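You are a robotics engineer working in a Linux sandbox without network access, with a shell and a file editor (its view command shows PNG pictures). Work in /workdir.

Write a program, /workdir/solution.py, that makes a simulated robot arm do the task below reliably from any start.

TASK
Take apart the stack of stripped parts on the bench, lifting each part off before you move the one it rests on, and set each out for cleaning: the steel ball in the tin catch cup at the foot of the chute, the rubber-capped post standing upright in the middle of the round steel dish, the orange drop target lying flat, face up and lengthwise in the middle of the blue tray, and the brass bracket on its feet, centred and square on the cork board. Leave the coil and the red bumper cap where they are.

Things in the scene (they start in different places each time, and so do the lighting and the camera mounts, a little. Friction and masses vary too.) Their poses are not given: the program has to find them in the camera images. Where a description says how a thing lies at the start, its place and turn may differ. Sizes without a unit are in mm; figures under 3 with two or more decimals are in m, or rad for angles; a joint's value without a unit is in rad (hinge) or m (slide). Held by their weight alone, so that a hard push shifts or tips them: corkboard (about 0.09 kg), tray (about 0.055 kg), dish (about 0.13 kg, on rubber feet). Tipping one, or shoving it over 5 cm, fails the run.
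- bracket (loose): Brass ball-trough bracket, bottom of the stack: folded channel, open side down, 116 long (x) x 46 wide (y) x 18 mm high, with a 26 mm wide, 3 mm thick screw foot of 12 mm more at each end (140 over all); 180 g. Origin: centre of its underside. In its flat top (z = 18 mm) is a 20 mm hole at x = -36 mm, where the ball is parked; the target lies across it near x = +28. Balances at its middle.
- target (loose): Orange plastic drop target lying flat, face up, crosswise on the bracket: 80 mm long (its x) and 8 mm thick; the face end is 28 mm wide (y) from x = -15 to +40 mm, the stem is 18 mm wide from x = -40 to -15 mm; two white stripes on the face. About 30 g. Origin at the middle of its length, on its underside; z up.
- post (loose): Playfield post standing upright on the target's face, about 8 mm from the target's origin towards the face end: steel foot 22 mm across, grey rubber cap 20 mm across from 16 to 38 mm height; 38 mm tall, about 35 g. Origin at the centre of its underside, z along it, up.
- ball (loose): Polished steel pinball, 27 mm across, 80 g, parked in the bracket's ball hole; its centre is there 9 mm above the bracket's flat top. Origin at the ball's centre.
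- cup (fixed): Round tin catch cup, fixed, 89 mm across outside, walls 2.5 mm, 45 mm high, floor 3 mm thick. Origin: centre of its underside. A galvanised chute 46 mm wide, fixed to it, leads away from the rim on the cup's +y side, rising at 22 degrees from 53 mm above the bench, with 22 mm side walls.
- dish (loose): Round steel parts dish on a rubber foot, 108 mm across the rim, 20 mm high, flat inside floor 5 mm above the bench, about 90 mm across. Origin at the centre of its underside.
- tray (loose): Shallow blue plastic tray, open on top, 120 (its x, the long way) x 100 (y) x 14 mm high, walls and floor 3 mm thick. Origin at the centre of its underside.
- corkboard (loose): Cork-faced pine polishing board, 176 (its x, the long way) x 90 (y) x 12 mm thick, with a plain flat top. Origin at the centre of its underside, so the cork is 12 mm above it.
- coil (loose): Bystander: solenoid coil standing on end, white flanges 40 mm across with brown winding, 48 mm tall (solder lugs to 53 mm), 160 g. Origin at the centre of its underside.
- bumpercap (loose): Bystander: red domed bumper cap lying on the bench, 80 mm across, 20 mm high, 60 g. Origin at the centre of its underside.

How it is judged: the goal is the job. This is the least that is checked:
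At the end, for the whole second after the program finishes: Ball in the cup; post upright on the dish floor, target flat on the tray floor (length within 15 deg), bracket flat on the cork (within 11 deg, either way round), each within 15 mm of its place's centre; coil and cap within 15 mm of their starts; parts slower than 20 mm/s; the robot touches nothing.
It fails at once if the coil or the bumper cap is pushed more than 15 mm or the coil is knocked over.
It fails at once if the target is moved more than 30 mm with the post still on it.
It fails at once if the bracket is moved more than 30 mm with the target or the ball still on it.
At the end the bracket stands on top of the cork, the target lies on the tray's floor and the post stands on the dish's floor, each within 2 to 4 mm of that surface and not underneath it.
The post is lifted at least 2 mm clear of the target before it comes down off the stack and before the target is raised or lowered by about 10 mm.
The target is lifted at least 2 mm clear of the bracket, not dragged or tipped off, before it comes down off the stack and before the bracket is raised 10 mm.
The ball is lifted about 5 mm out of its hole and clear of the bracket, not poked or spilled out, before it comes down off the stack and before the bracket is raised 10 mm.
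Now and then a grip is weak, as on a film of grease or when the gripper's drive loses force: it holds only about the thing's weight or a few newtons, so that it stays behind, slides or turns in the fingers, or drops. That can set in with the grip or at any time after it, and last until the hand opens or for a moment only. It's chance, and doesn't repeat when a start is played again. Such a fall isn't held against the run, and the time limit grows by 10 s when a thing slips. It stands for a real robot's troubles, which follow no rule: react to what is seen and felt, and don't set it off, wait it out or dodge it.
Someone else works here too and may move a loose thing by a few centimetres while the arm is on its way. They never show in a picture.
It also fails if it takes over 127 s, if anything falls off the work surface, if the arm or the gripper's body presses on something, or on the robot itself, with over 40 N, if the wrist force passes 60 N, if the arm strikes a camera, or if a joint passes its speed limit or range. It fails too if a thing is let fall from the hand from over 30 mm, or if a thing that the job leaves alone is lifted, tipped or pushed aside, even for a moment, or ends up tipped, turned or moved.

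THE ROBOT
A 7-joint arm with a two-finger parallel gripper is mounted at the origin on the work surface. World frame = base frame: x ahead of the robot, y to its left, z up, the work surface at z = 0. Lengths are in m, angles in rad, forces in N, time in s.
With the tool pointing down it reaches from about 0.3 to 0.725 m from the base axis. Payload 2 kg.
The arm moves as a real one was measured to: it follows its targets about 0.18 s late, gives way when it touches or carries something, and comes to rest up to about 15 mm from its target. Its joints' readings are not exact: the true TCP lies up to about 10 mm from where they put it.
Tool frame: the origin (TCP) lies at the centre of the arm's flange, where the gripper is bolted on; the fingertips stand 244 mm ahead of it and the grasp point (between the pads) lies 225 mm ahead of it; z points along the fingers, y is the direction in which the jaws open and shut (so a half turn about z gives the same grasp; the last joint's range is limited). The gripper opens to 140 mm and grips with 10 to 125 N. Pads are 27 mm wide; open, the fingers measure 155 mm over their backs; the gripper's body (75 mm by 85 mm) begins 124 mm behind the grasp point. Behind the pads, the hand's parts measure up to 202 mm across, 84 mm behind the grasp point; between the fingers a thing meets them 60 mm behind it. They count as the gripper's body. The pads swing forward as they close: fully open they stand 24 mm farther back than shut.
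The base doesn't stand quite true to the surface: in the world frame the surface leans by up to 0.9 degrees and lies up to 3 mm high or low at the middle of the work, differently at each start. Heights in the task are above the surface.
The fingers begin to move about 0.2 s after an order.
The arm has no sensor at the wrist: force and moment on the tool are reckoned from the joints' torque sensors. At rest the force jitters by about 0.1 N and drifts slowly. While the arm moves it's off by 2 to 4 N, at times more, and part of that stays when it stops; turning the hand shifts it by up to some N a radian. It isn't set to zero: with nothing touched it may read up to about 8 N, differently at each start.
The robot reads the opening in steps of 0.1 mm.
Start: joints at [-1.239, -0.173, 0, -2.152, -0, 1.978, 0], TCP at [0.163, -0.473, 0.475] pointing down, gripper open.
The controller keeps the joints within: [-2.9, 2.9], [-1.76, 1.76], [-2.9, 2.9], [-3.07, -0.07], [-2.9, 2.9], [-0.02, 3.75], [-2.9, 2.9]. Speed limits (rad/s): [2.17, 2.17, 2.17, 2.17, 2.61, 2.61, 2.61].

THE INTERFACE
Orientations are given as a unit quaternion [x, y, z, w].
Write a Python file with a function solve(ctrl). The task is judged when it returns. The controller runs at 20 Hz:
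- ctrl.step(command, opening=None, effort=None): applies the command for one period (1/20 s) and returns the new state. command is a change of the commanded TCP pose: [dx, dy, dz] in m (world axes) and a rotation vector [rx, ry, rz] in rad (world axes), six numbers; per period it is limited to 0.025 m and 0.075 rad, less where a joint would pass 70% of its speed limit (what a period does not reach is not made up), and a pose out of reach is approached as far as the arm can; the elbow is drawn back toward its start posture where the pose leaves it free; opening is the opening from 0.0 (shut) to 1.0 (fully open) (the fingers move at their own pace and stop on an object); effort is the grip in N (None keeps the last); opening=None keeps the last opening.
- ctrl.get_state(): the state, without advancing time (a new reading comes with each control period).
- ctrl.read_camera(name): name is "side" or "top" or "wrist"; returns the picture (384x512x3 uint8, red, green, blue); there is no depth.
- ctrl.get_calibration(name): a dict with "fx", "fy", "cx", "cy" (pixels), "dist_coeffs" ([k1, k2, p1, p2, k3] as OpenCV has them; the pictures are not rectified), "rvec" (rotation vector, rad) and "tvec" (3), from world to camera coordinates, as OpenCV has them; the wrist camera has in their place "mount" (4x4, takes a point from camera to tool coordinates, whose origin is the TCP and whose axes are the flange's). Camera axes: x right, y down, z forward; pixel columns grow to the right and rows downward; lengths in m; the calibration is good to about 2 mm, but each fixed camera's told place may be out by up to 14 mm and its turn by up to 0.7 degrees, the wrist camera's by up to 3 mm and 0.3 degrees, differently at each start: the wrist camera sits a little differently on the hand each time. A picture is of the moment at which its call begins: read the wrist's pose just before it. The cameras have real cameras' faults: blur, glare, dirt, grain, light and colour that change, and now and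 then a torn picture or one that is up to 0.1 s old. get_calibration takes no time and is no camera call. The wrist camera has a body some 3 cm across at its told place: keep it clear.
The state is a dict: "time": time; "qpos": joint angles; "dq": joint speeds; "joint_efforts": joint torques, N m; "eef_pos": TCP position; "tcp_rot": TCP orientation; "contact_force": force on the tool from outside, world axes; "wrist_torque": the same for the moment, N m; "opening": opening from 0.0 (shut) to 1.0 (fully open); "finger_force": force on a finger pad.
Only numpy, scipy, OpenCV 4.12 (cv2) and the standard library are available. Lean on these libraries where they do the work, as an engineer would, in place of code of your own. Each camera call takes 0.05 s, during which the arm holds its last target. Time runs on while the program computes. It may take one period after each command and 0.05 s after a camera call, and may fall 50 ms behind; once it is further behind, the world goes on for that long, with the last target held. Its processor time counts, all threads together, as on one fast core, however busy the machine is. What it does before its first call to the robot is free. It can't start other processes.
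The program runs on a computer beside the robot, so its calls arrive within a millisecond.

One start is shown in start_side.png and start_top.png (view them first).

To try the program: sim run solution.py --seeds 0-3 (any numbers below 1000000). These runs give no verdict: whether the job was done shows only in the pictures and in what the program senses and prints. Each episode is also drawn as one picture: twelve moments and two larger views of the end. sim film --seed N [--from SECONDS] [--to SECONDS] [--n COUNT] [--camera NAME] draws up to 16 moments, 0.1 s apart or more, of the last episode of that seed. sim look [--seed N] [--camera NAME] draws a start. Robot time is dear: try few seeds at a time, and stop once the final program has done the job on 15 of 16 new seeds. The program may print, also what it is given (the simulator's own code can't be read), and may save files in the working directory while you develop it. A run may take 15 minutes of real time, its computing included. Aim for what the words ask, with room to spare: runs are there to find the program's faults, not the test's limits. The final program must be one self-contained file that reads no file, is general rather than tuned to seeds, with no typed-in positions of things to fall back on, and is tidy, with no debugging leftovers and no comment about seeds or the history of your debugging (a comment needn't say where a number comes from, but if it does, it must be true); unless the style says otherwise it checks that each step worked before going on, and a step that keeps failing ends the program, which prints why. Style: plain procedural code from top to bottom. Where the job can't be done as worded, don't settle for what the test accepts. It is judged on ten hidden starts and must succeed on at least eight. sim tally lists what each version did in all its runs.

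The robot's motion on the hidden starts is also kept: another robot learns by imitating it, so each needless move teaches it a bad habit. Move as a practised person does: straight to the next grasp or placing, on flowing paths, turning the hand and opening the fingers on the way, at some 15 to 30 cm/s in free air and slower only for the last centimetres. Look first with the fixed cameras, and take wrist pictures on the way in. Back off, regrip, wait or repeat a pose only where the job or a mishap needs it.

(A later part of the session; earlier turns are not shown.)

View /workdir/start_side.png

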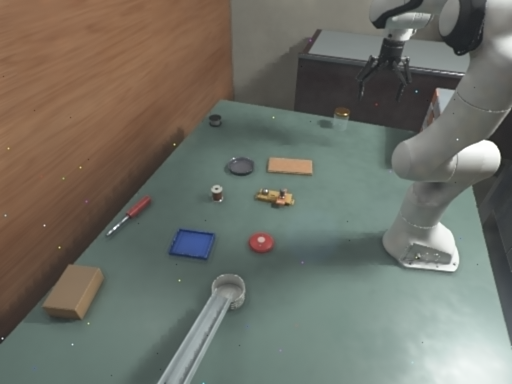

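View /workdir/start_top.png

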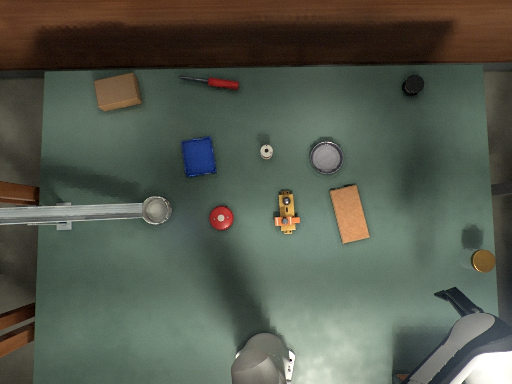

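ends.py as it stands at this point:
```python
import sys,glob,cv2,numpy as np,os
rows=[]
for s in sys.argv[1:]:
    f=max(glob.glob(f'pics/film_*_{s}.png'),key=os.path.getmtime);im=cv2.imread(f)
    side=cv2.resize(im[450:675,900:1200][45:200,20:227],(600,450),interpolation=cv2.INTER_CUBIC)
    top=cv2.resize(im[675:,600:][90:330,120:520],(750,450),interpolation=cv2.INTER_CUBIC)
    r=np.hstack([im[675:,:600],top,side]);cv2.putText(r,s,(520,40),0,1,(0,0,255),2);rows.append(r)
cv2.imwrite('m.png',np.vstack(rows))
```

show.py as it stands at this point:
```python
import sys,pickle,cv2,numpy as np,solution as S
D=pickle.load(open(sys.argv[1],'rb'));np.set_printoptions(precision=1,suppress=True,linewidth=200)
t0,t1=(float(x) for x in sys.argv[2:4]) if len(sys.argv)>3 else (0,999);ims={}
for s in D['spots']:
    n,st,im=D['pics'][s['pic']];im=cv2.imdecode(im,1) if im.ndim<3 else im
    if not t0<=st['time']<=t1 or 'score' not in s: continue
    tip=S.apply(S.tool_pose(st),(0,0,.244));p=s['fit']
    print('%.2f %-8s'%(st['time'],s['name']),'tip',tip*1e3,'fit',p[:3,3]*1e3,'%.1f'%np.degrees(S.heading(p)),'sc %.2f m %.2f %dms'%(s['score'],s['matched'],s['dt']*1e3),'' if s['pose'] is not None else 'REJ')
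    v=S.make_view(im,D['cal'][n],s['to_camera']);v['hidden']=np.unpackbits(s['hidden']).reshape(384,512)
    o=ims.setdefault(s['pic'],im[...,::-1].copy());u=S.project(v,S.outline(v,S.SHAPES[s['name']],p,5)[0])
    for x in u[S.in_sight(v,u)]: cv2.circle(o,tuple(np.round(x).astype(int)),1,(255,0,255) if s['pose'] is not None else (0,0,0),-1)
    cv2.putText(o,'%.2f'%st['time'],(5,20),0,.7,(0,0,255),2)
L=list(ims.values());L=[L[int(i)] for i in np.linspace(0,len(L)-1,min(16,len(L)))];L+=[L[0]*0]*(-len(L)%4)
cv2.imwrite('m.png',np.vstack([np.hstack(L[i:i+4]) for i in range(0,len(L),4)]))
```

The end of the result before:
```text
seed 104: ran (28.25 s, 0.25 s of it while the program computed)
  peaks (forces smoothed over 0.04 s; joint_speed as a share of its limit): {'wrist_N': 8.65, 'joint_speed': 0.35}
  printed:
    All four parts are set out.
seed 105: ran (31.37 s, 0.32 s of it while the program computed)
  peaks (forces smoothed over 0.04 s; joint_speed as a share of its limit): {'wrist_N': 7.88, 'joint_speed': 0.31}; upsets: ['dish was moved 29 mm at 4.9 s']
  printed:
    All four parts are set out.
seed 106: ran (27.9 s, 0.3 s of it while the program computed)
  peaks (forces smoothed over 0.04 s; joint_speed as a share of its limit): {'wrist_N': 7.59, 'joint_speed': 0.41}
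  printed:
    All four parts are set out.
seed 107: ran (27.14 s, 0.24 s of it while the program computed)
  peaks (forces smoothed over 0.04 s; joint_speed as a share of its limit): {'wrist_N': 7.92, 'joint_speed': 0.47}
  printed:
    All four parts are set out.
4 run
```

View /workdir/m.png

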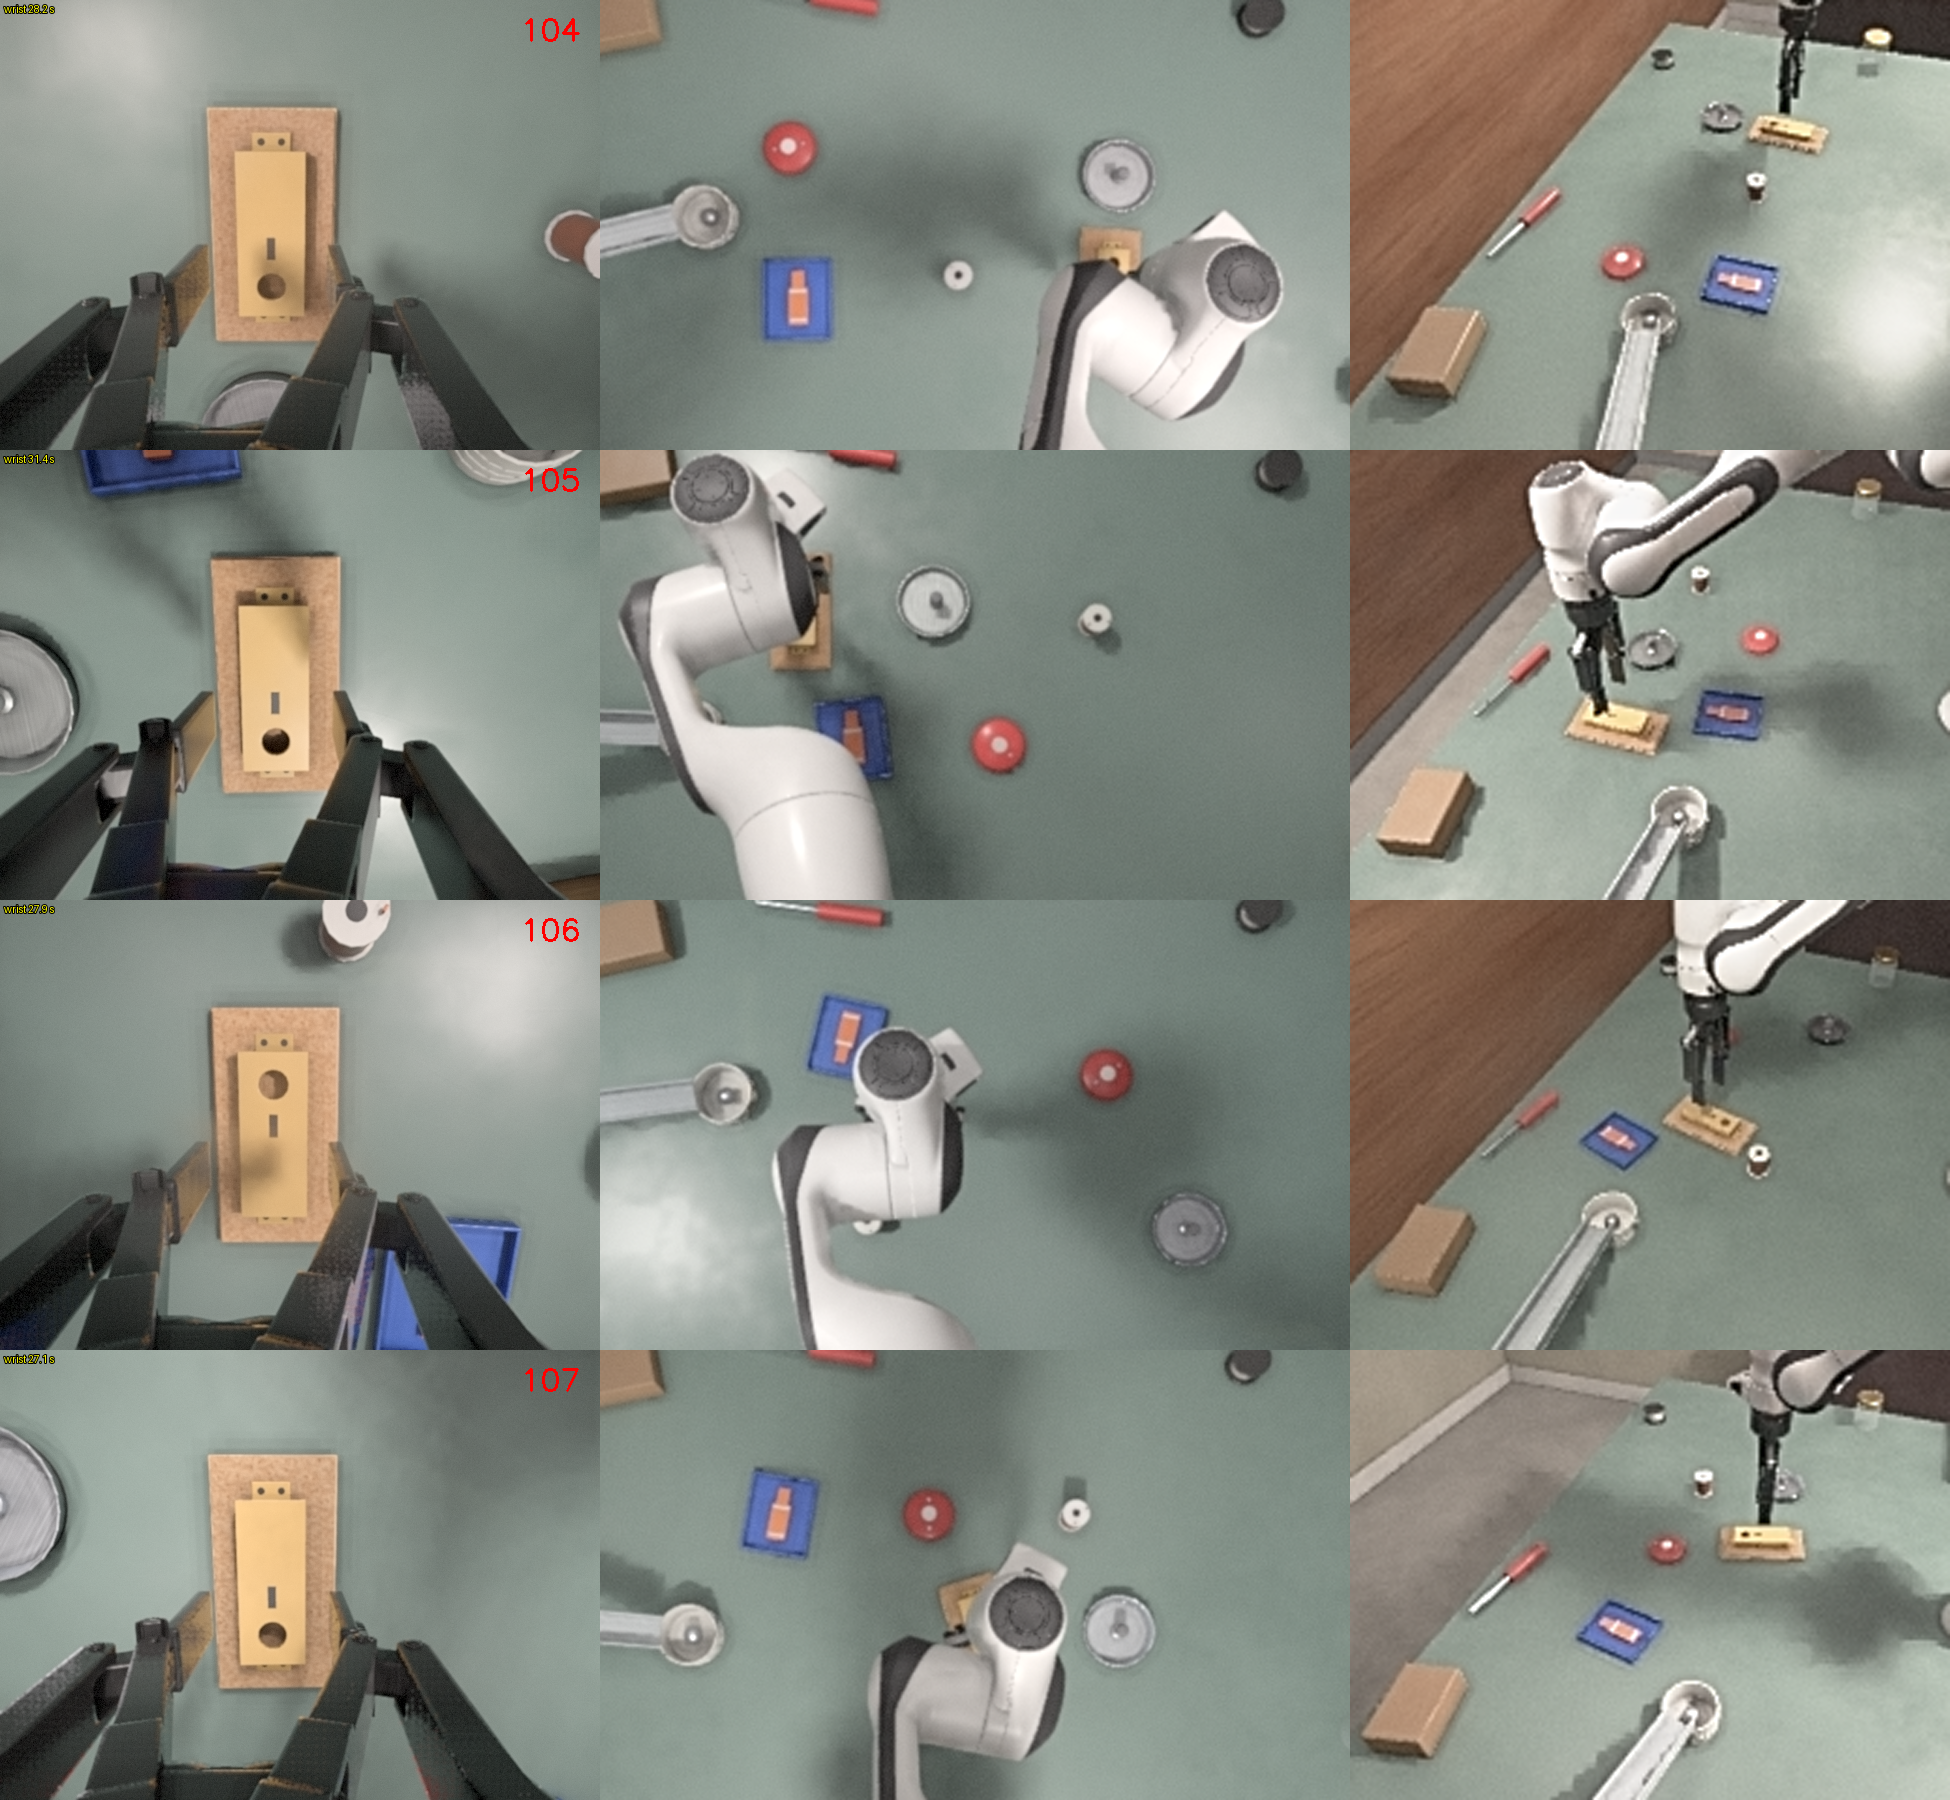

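```bash
cd /workdir && sim run solution.py --seeds 108-111 | grep -v drawn; python3 ends.py 108 109 110 111
```

View /workdir/m.png

```text
seed 108: ran (24.22 s, 0.22 s of it while the program computed)
  peaks (forces smoothed over 0.04 s; joint_speed as a share of its limit): {'wrist_N': 7.73, 'joint_speed': 0.54}; upsets: ['dish was moved 27 mm at 2.8 s']
  printed:
    All four parts are set out.
seed 109: ran (31.02 s, 0.17 s of it while the program computed)
  peaks (forces smoothed over 0.04 s; joint_speed as a share of its limit): {'wrist_N': 8.47, 'joint_speed': 0.32}
  printed:
    All four parts are set out.
seed 110: ran (29.08 s, 0.28 s of it while the program computed)
  peaks (forces smoothed over 0.04 s; joint_speed as a share of its limit): {'wrist_N': 6.24, 'joint_speed': 0.54}
  printed:
    All four parts are set out.
seed 111: ran (32.3 s, 0.2 s of it while the program computed)
  peaks (forces smoothed over 0.04 s; joint_speed as a share of its limit): {'wrist_N': 7.91, 'joint_speed': 0.35}
  printed:
    Looking again: the target could not be reached (unseen).
    All four parts are set out.
4 run
```

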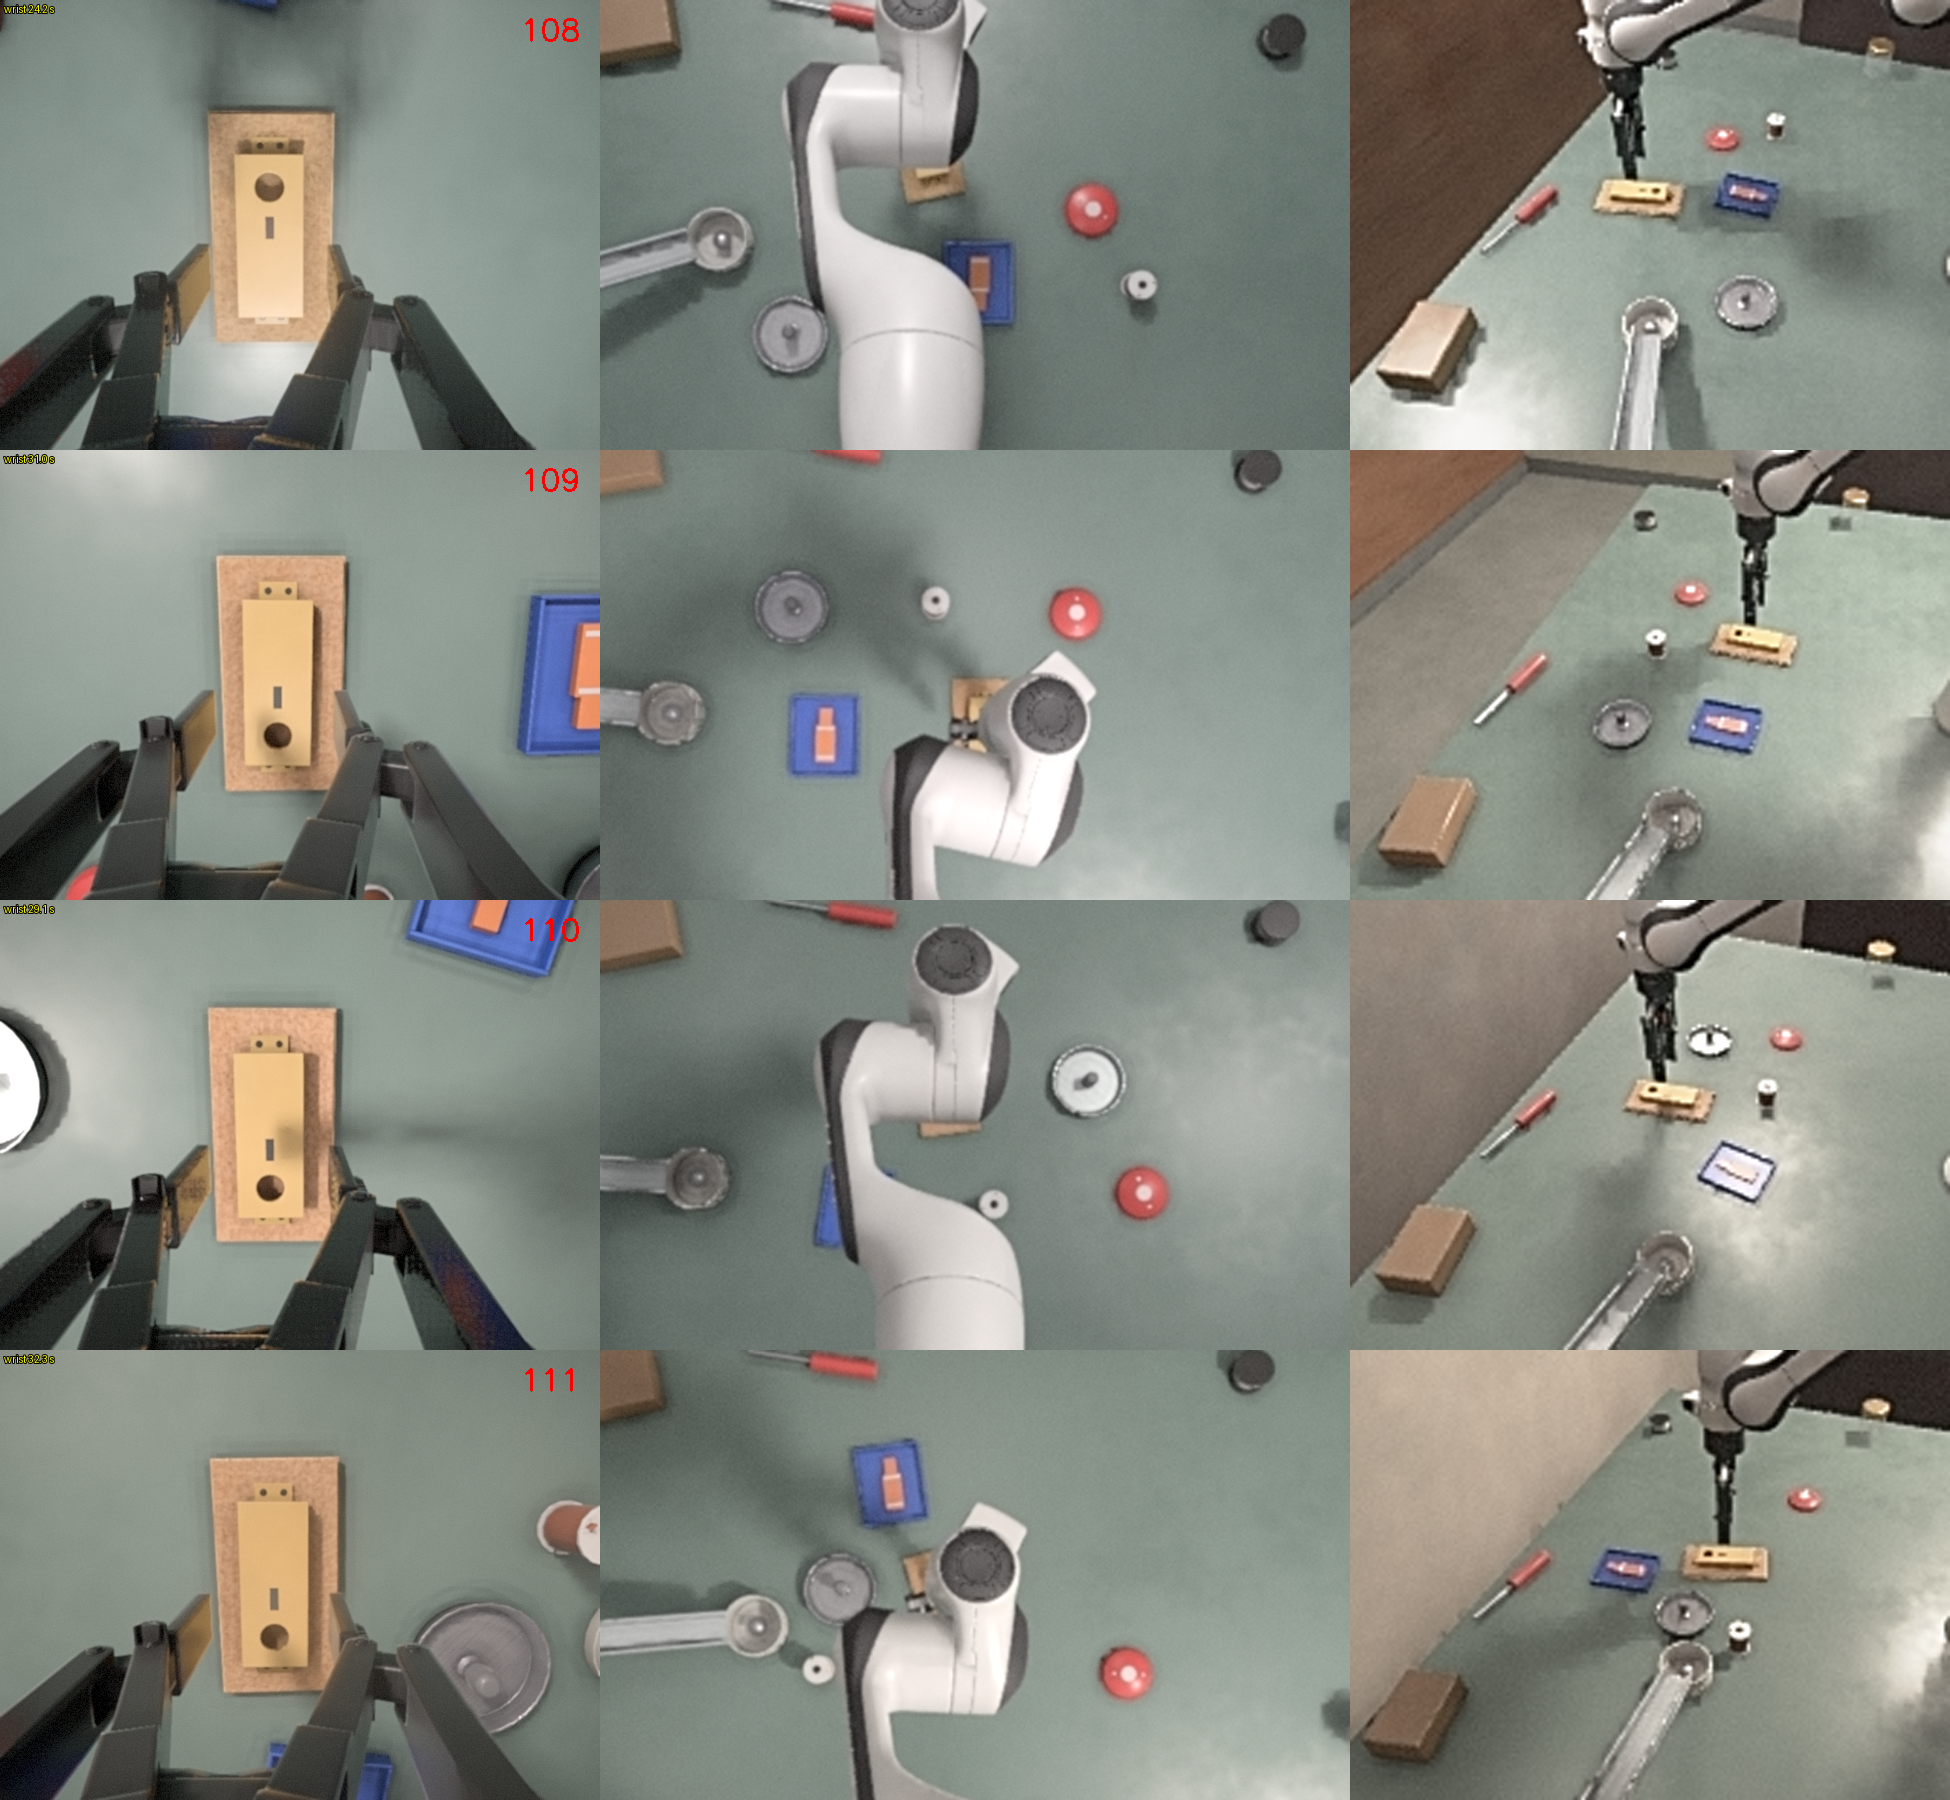

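```bash
cd /workdir && sim run dev.py --seeds 111 | cut -c1-140; f=$(ls -t d/r*.pkl | head -1); python3 show.py $f 14.3 20
```

View /workdir/m.png

```text
seed 111: ran (32.61 s, 0.26 s of it while the program computed)
  peaks (forces smoothed over 0.04 s; joint_speed as a share of its limit): {'wrist_N': 7.77, 'joint_speed': 0.35}
  printed:
    mount [-0.1 -1.1 -0.3] 0.94
      3.58 ball     arrived  err mm [-0.9 -0.9  1.1] yaw -0.0 tilt -0.1 n=9 goal [ 0.663 -0.286  0.029 -1.239  0.   ]
      3.98    grip 23.9 mm 31.8 N
      7.98 cup      touched  err mm [-0.1 -0.8 -1.3] yaw -0.2 tilt -0.1 n=7 goal [ 0.497  0.257  0.014 -1.239  0.   ]
     12.08 post     arrived  err mm [-0.3 -0.3  1. ] yaw 0.1 tilt 0.1 n=7 goal [ 0.601 -0.292  0.049 -1.369  0.   ]
     12.48    grip 18.4 mm 25.4 N
     15.58 dish     touched  err mm [ 1.1  0.  -0.5] yaw -0.1 tilt -0.0 n=7 goal [ 0.549  0.134  0.025 -1.369  0.   ]
     16.18    confirm None [(0.53, 0.86), (0.62, 0.9)] [ 1.6 -1.4  6.5] 10.8
     18.88 target   arrived  err mm [-0.8 -0.8  0.4] yaw 0.3 tilt -0.1 n=6 goal [ 0.6   -0.296  0.027 -1.466  0.   ]
     19.28    grip 26.4 mm 24.4 N
     21.98 tray     touched  err mm [ 0.1 -1.9  0.5] yaw 0.0 tilt -0.1 n=6 goal [0.708 0.052 0.009 0.117 0.   ]
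     22.58    confirm None [(1.22, 0.97), (0.71, 0.97)] [ 0.8 -0.4  3.7] -0.7
     24.88 bracket  arrived  err mm [ 0.  -0.2  1.3] yaw 0.5 tilt 0.0 n=9 goal [ 0.628 -0.291  0.012  0.216  0.   ]
     25.28    grip 43.5 mm 46.9 N
     25.63 cork     slipped  err mm [ 112.8 -250.2    5. ] yaw -2.8 tilt 0.2 n=0 goal [ 0.516 -0.041  0.025  0.272  0.   ]
    Looking again: the bracket slipped from the fingers.
     26.13    loose ('bracket', array([ 626. , -288.7,    6.2]), -168) {'score': 1.02, 'matched': 0.97}
     26.29    loose ('bracket', array([ 625.9, -288.8,    6.6]), -168) {'score': 1.11, 'matched': 0.98}
     27.46 bracket  arrived  err mm [-0.5 -1.5  0.5] yaw 0.0 tilt 0.1 n=6 goal [ 0.627 -0.287  0.012  0.22   0.   ]
     27.86    grip 43.6 mm 46.6 N
     30.11 cork     touched  err mm [-1.1  0.4 -0.6] yaw -0.3 tilt 0.2 n=7 goal [ 0.521 -0.032  0.022  0.27   0.   ]
     30.71    confirm None [(0.68, 0.97), (0.75, 0.85)] [ 0.8 -1.7 13.1] -1.0
    All four parts are set out.
    WEAK [(19.48, 'target', 12.8), (19.53, 'target', 11.5), (19.58, 'target', 10.9), (19.63, 'target', 10.8), (19.68, 'target', 10.8), (19.7
    /workdir/d/r427986.pkl t=31.3
seed 111 drawn, picture: /workdir/pics/film_43_111.png
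1 run
14.33 dish     tip [555.3  53.2  97.4] fit [549.  132.6   3.1] 1.4 sc 1.05 m 0.85 20ms 
14.48 dish     tip [550.6  90.7  97.3] fit [548.8 131.9   7.2] 0.9 sc 0.98 m 0.96 19ms 
14.63 dish     tip [547.7 118.6  89.2] fit [549.1 132.2   5. ] 1.3 sc 0.74 m 0.94 12ms 
14.78 dish     tip [546.2 132.9  69.5] fit [549.1 132.8   4. ] -0.7 sc 0.61 m 0.95 31ms 
14.93 dish     tip [546.7 133.6  50.3] fit [548.8 133.3   4.7] 3.4 sc 0.58 m 0.94 27ms 
16.18 post     tip [548.7 134.   37.7] fit [550.3 132.3   9.2] -166.8 sc 0.53 m 0.86 20ms 
16.18 dish     tip [548.7 134.   37.7] fit [548.6 133.7   2.7] 3.6 sc 0.62 m 0.90 23ms 
17.58 bracket  tip [ 578.9 -161.8   83.4] fit [ 586.1 -287.8    3.5] -158.1 sc 0.25 m 0.32 59ms REJ
17.73 bracket  tip [ 582.8 -198.    83. ] fit [ 625.6 -293.     8. ] -167.4 sc 0.28 m 0.69 52ms 
17.73 target   tip [ 582.8 -198.    83. ] fit [ 600.2 -299.8   26. ] 95.9 sc 0.59 m 0.67 39ms 
17.88 bracket  tip [ 586.8 -236.9   82.9] fit [ 623.7 -289.4    7. ] -163.3 sc 0.29 m 0.56 55ms REJ
18.03 bracket  tip [ 590.4 -271.2   82.1] fit [ 625.3 -293.8    7.6] -167.9 sc 0.48 m 0.84 56ms 
18.03 target   tip [ 590.4 -271.2   82.1] fit [ 599.9 -300.5   25.6] 96.2 sc 0.80 m 0.87 40ms 
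18.18 bracket  tip [ 594.3 -291.3   80.1] fit [ 624.9 -293.8    7.2] -168.0 sc 0.56 m 0.89 48ms 
18.18 target   tip [ 594.3 -291.3   80.1] fit [ 599.5 -300.6   25.2] 96.2 sc 0.79 m 0.92 50ms 
18.33 bracket  tip [ 597.3 -299.1   69.1] fit [ 625.1 -293.5    7.4] -168.0 sc 0.61 m 0.91 60ms 
18.33 target   tip [ 597.3 -299.1   69.1] fit [ 599.7 -300.4   25.5] 96.0 sc 0.90 m 0.99 35ms 
18.48 bracket  tip [ 598.5 -297.9   52.3] fit [ 625.5 -292.7    4.5] -168.0 sc 0.54 m 0.97 60ms 
18.48 target   tip [ 598.5 -297.9   52.3] fit [ 600.2 -299.6   22.5] 96.1 sc 0.91 m 0.93 28ms 
18.63 bracket  tip [ 599.6 -295.7   38.8] fit [ 625.5 -292.9    7.4] -167.9 sc 0.45 m 1.00 55ms 
18.63 target   tip [ 599.6 -295.7   38.8] fit [ 600.1 -299.7   25.4] 96.0 sc 0.89 m 0.93 32ms
```

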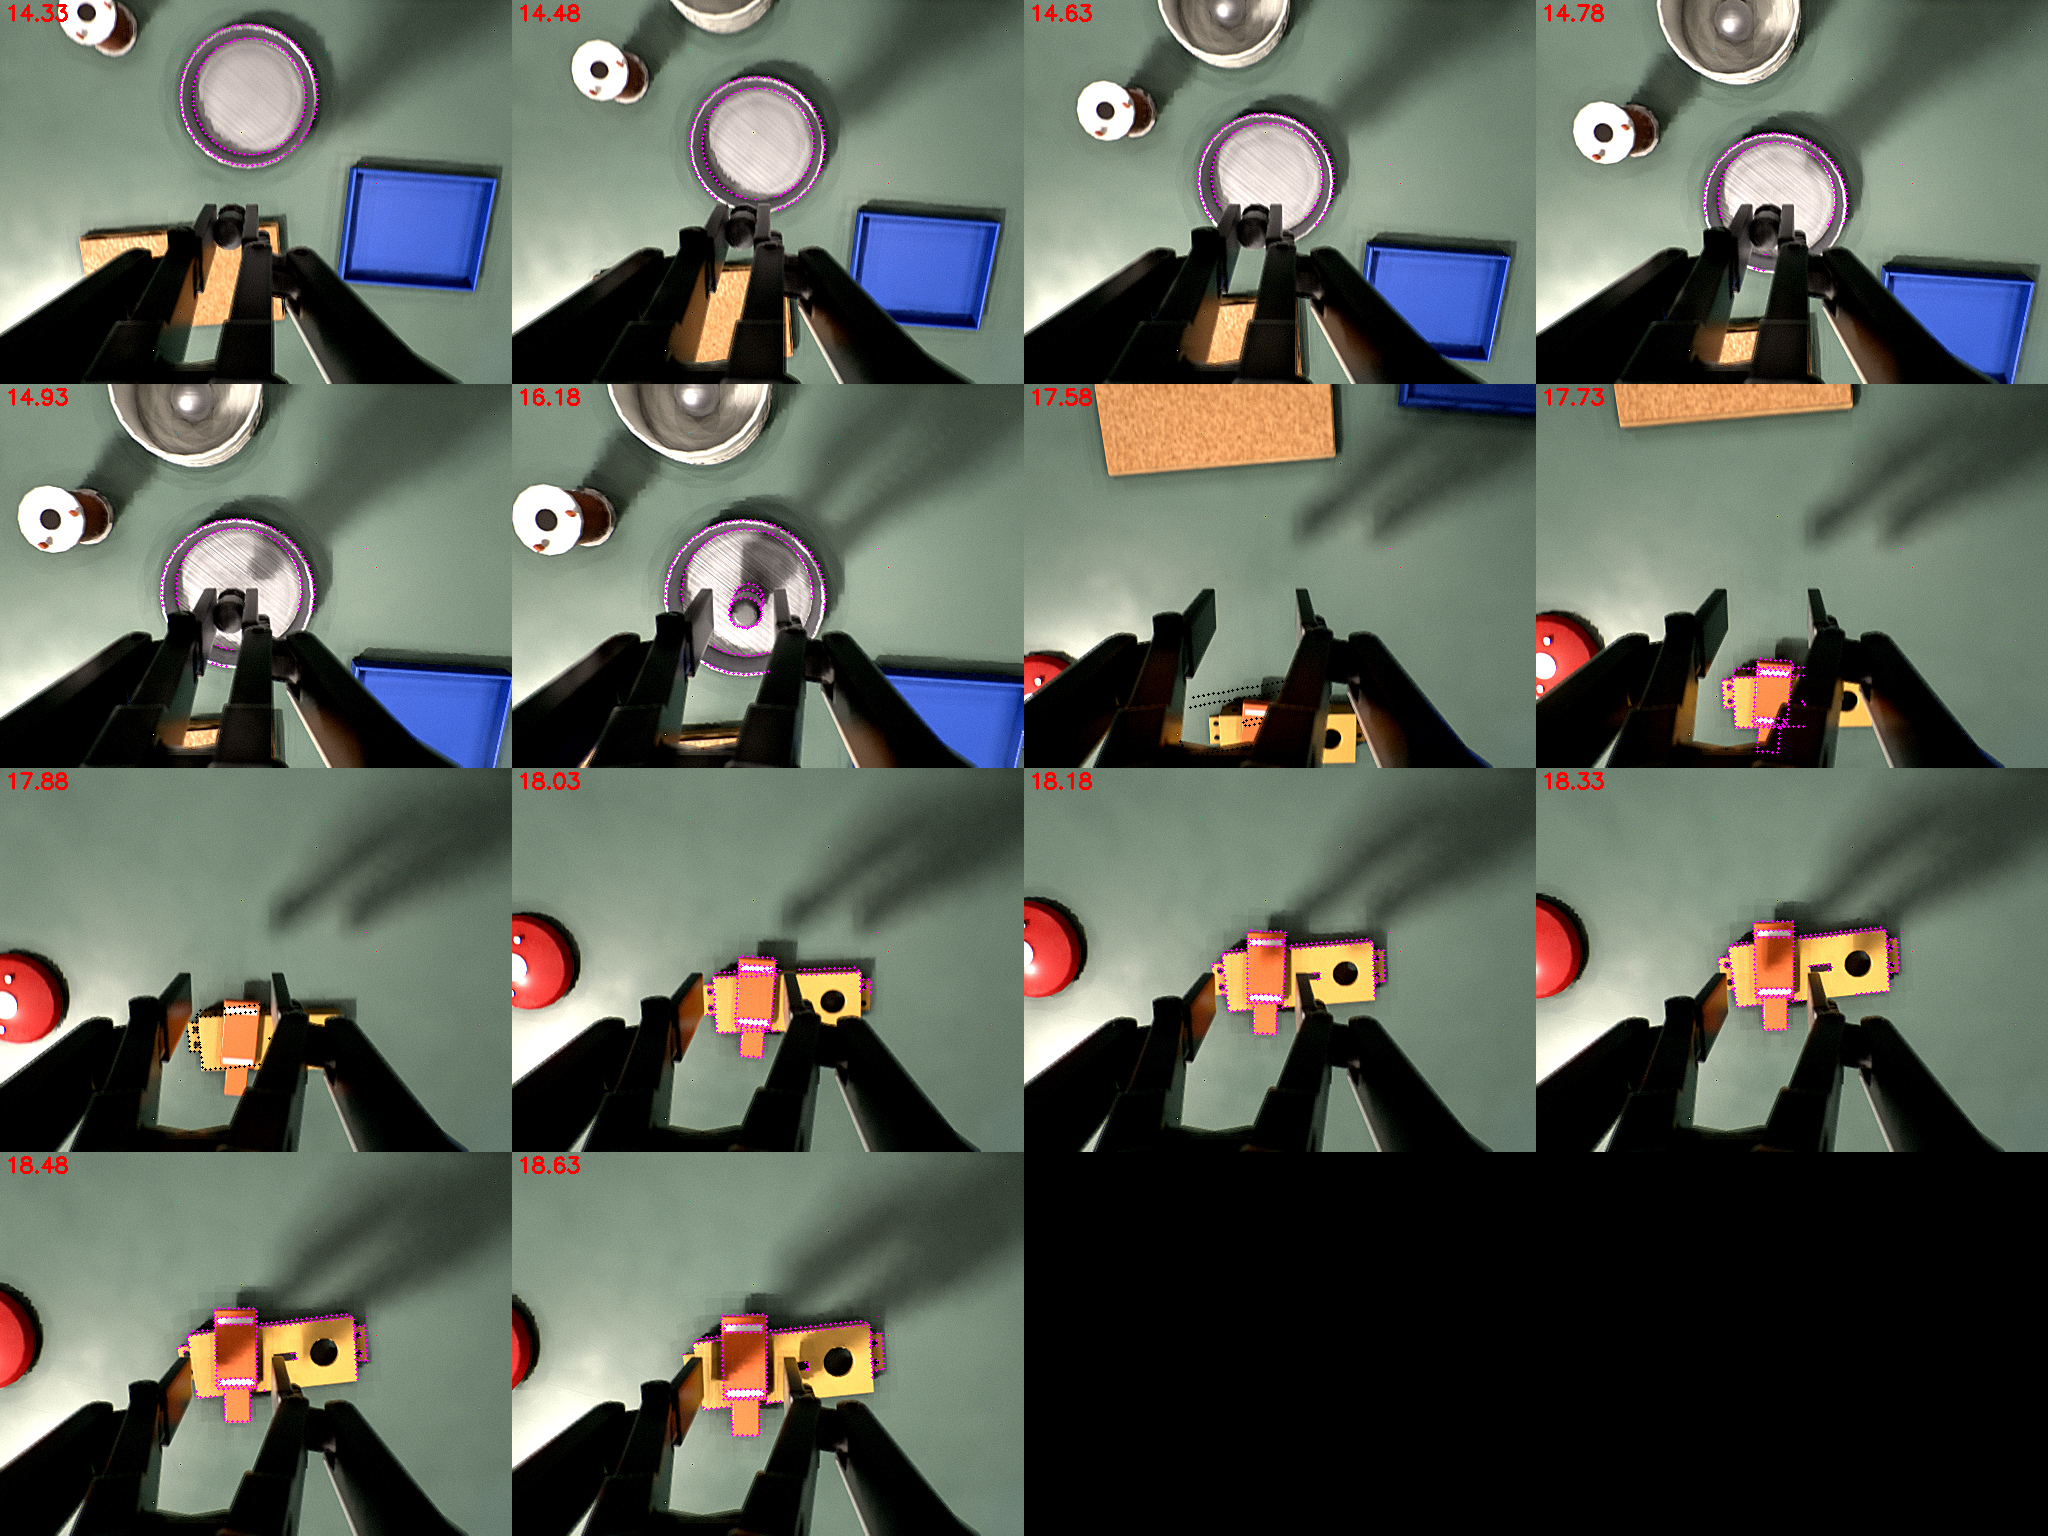

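```bash
cd /workdir && sim run solution.py --seeds 112-115 | grep -v drawn; python3 ends.py 112 113 114 115
```

View /workdir/m.png

```text
seed 112: ran (29.58 s, 0.18 s of it while the program computed)
  peaks (forces smoothed over 0.04 s; joint_speed as a share of its limit): {'wrist_N': 9.63, 'joint_speed': 0.49}
  printed:
    All four parts are set out.
seed 113: ran (28.47 s, 0.23 s of it while the program computed)
  peaks (forces smoothed over 0.04 s; joint_speed as a share of its limit): {'wrist_N': 8.46, 'joint_speed': 0.52}
  printed:
    All four parts are set out.
seed 114: ran (27.88 s, 0.08 s of it while the program computed)
  peaks (forces smoothed over 0.04 s; joint_speed as a share of its limit): {'wrist_N': 7.98, 'joint_speed': 0.54}
  printed:
    All four parts are set out.
seed 115: ran (32.22 s, 0.28 s of it while the program computed)
  peaks (forces smoothed over 0.04 s; joint_speed as a share of its limit): {'wrist_N': 7.5, 'joint_speed': 0.52}
  printed:
    Looking again: the bracket slipped from the fingers.
    All four parts are set out.
4 run
```

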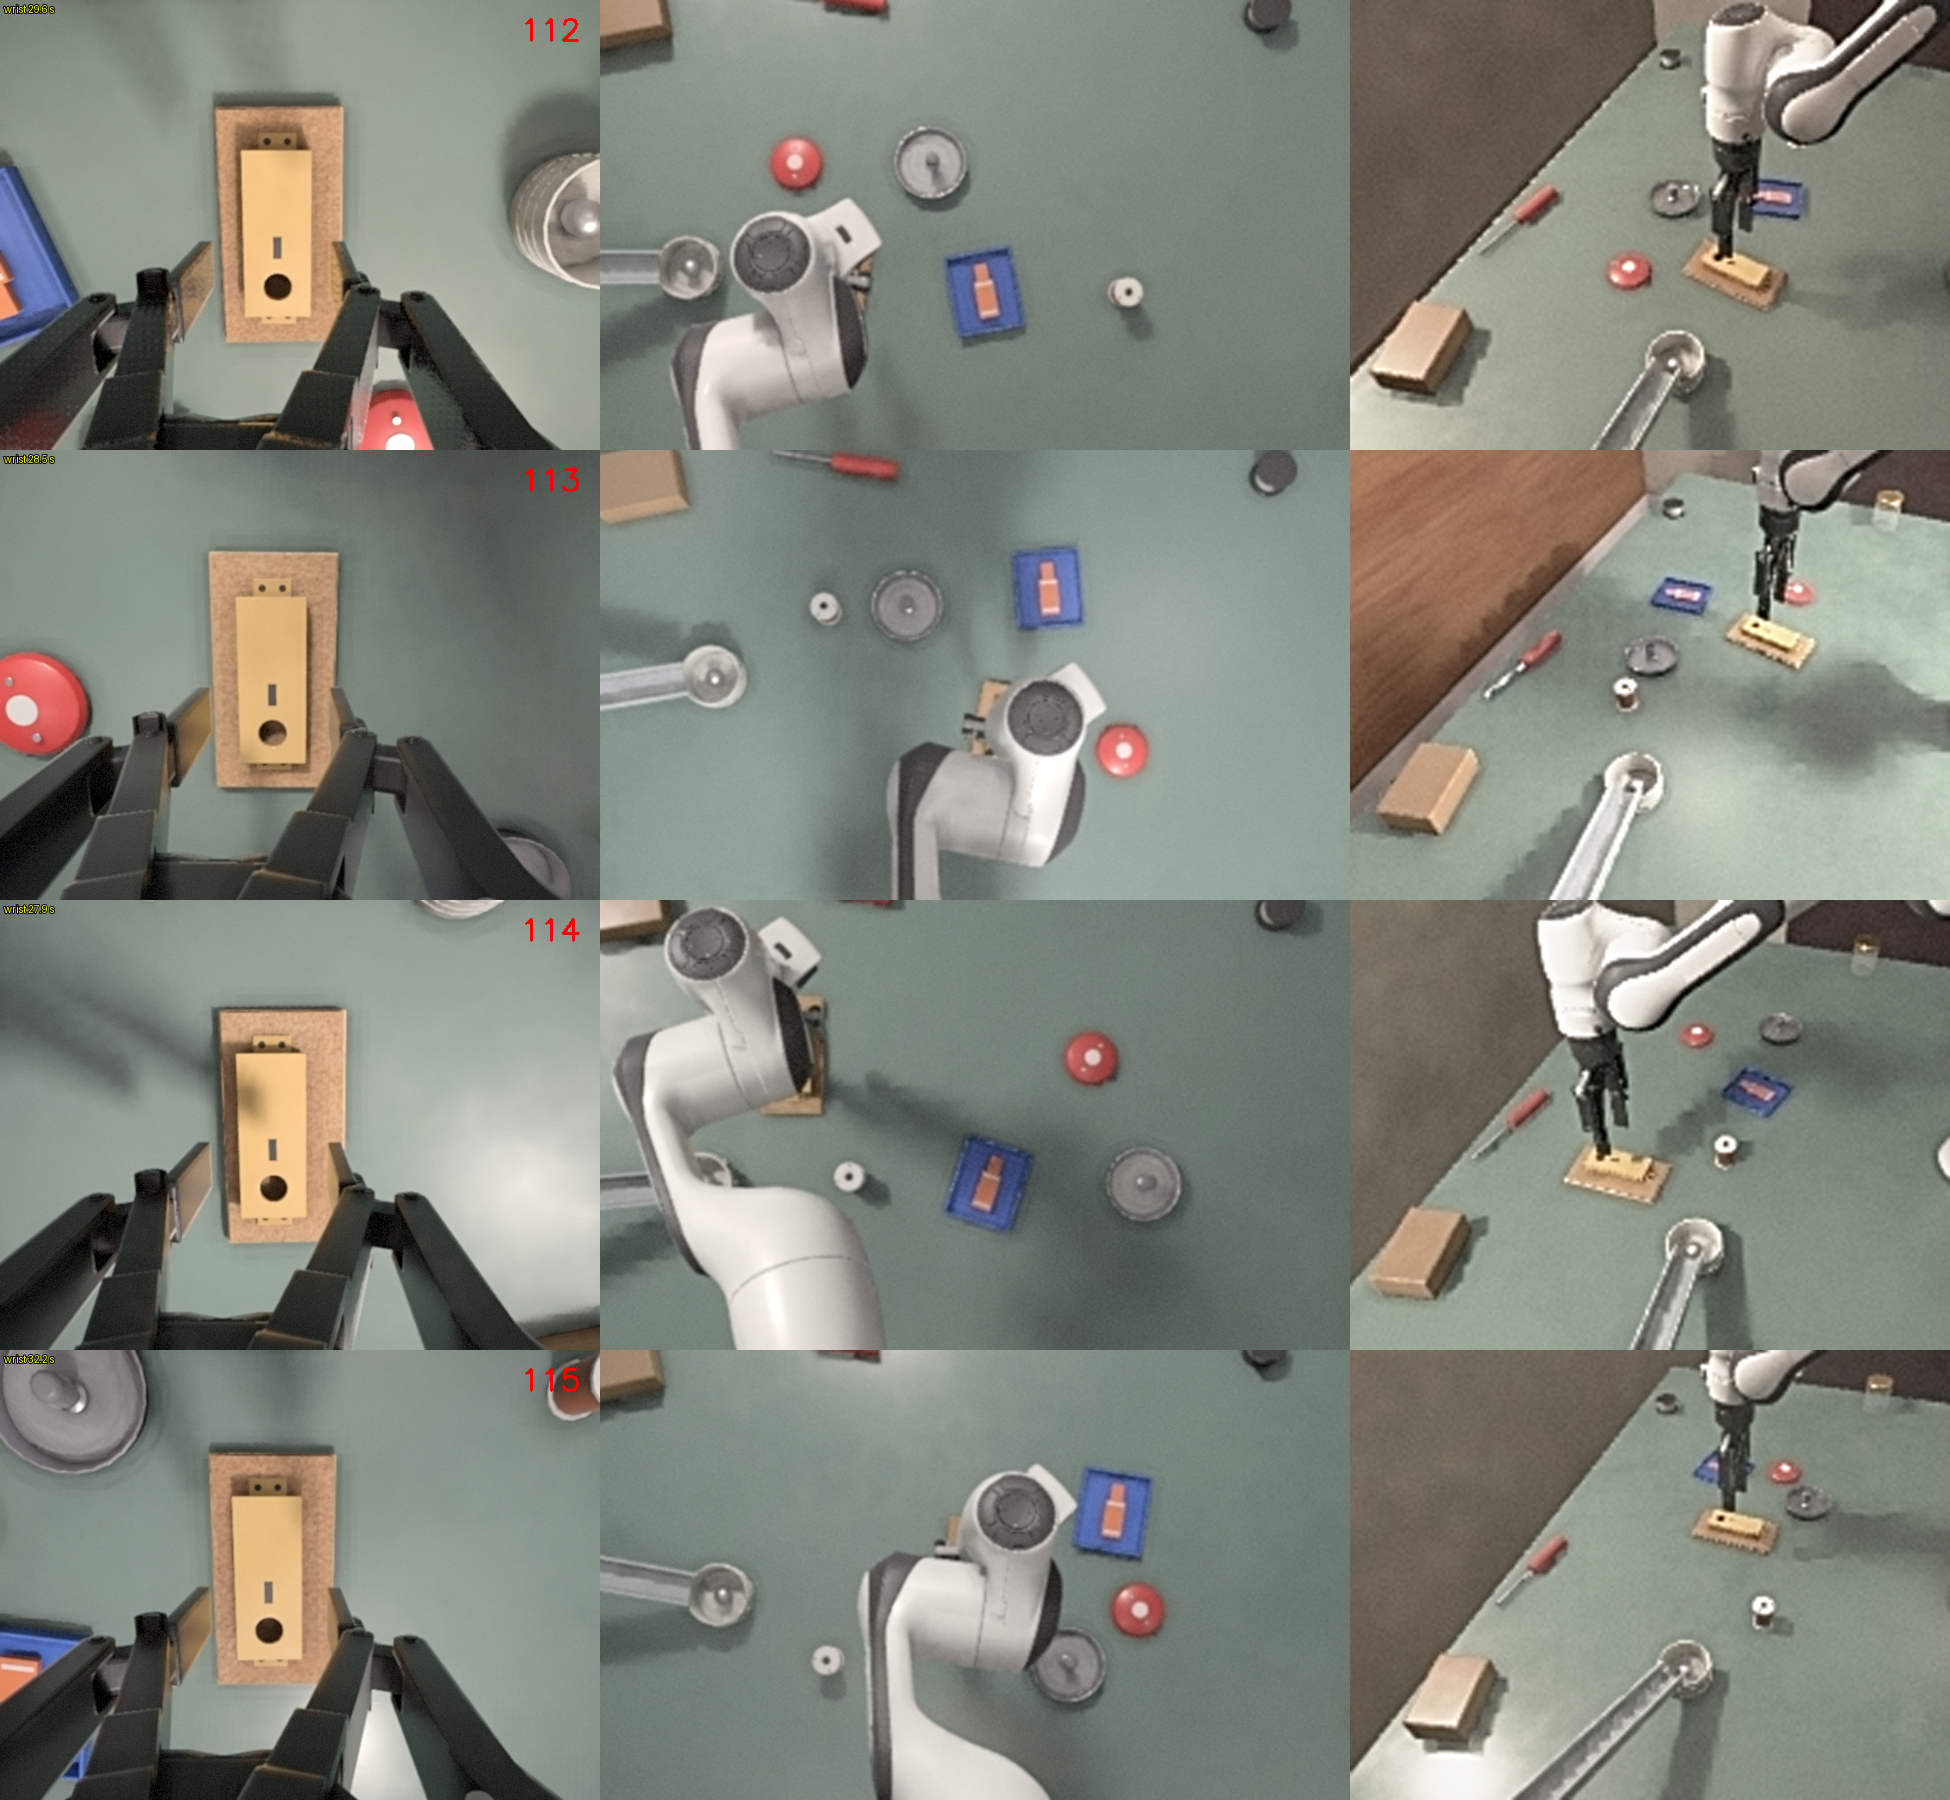

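```bash
cd /workdir && sim tally; grep -n -i 'seed\|open(\|pickle\|debug\|print(' solution.py; grep -n '^import\|^from' solution.py; ls cfg.json
```

```text
version 1, probe0.py: 2 runs, on seeds 0-1; peak wrist force 0 N, highest fall 0 mm, largest shift of a thing to be left alone 0 mm
version 2, probe1.py: 1 runs, on seeds 0; peak wrist force 6 N, highest fall 0 mm, largest shift of a thing to be left alone 0 mm
version 3, dev.py: 3 runs, on seeds 0-2; peak wrist force 20 N, highest fall 0 mm, largest shift of a thing to be left alone 0 mm
version 4, dev.py: 3 runs, on seeds 3-5; peak wrist force 32 N, highest fall 38 mm, largest shift of a thing to be left alone 0 mm
version 5, dev.py: 2 runs, on seeds 6,9; peak wrist force 7 N, highest fall 90 mm, largest shift of a thing to be left alone 0 mm
version 6, dev.py: 20 runs, on seeds 3,6-7,10-21,111; peak wrist force 11 N, highest fall 71 mm, largest shift of a thing to be left alone 0 mm
version 7, solution.py as it stands: 16 runs, on seeds 100-115; peak wrist force 10 N, highest fall 34 mm, largest shift of a thing to be left alone 0 mm
1014:        print(f"Looking again: {trouble}.")
1038:        print("Stopped: the top camera does not show all the things.")
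1044:        print("All four parts are set out.")
1046:        print(f"Stopped: {reason}.")
7:import cv2
8:import numpy as np
9:from scipy.spatial.transform import Rotation
ls: cannot access 'cfg.json': No such file or directory
```

```bash
cd /workdir && sim tally --help 2>&1 | head -8; sim film --seed 115 --from 22.5 --to 27 --n 16 --camera wrist; cp $(ls -t pics/part_*115* | head -1) m.png
```

View /workdir/m.png

```text
usage: sim tally [-h] [program]

positional arguments:
  program

options:
  -h, --help  show this help message and exit
picture: /workdir/pics/part_2_115.png
```

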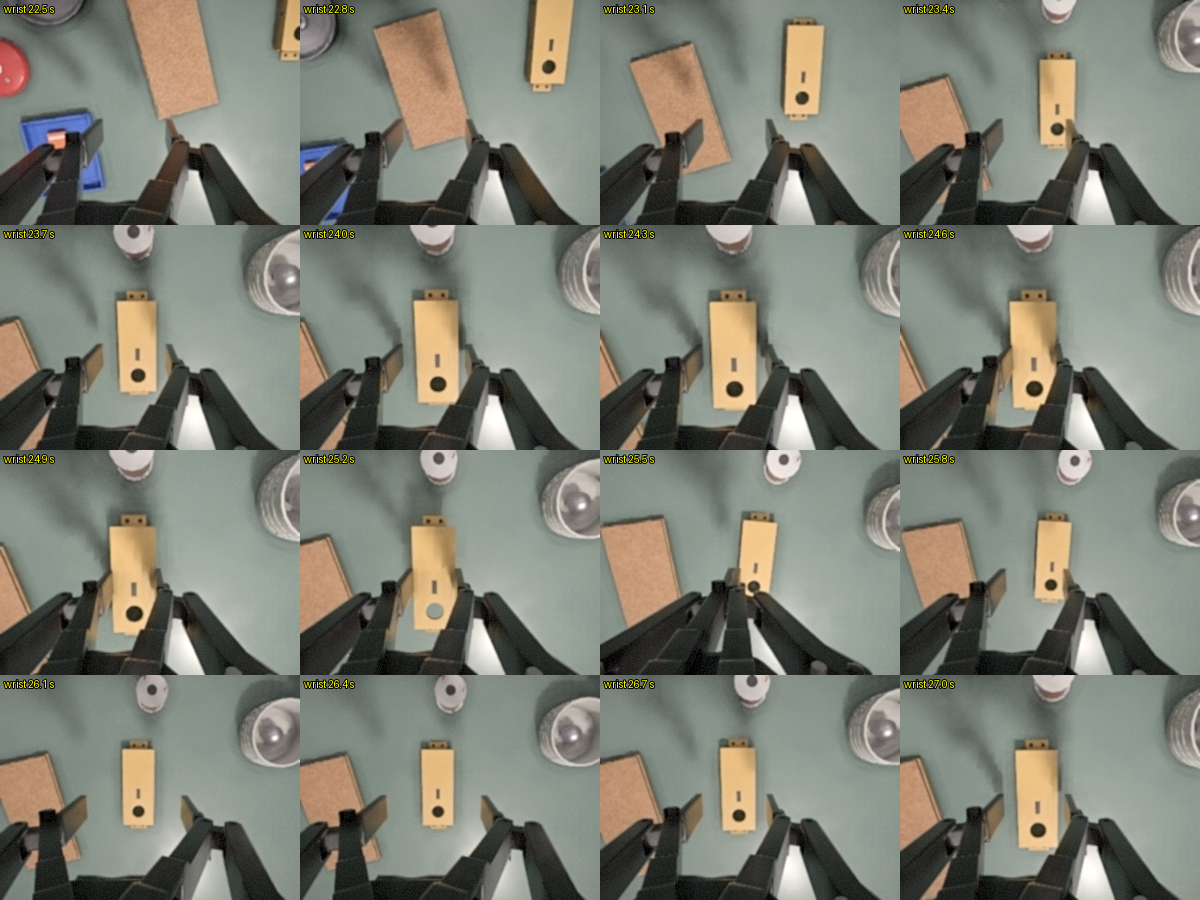

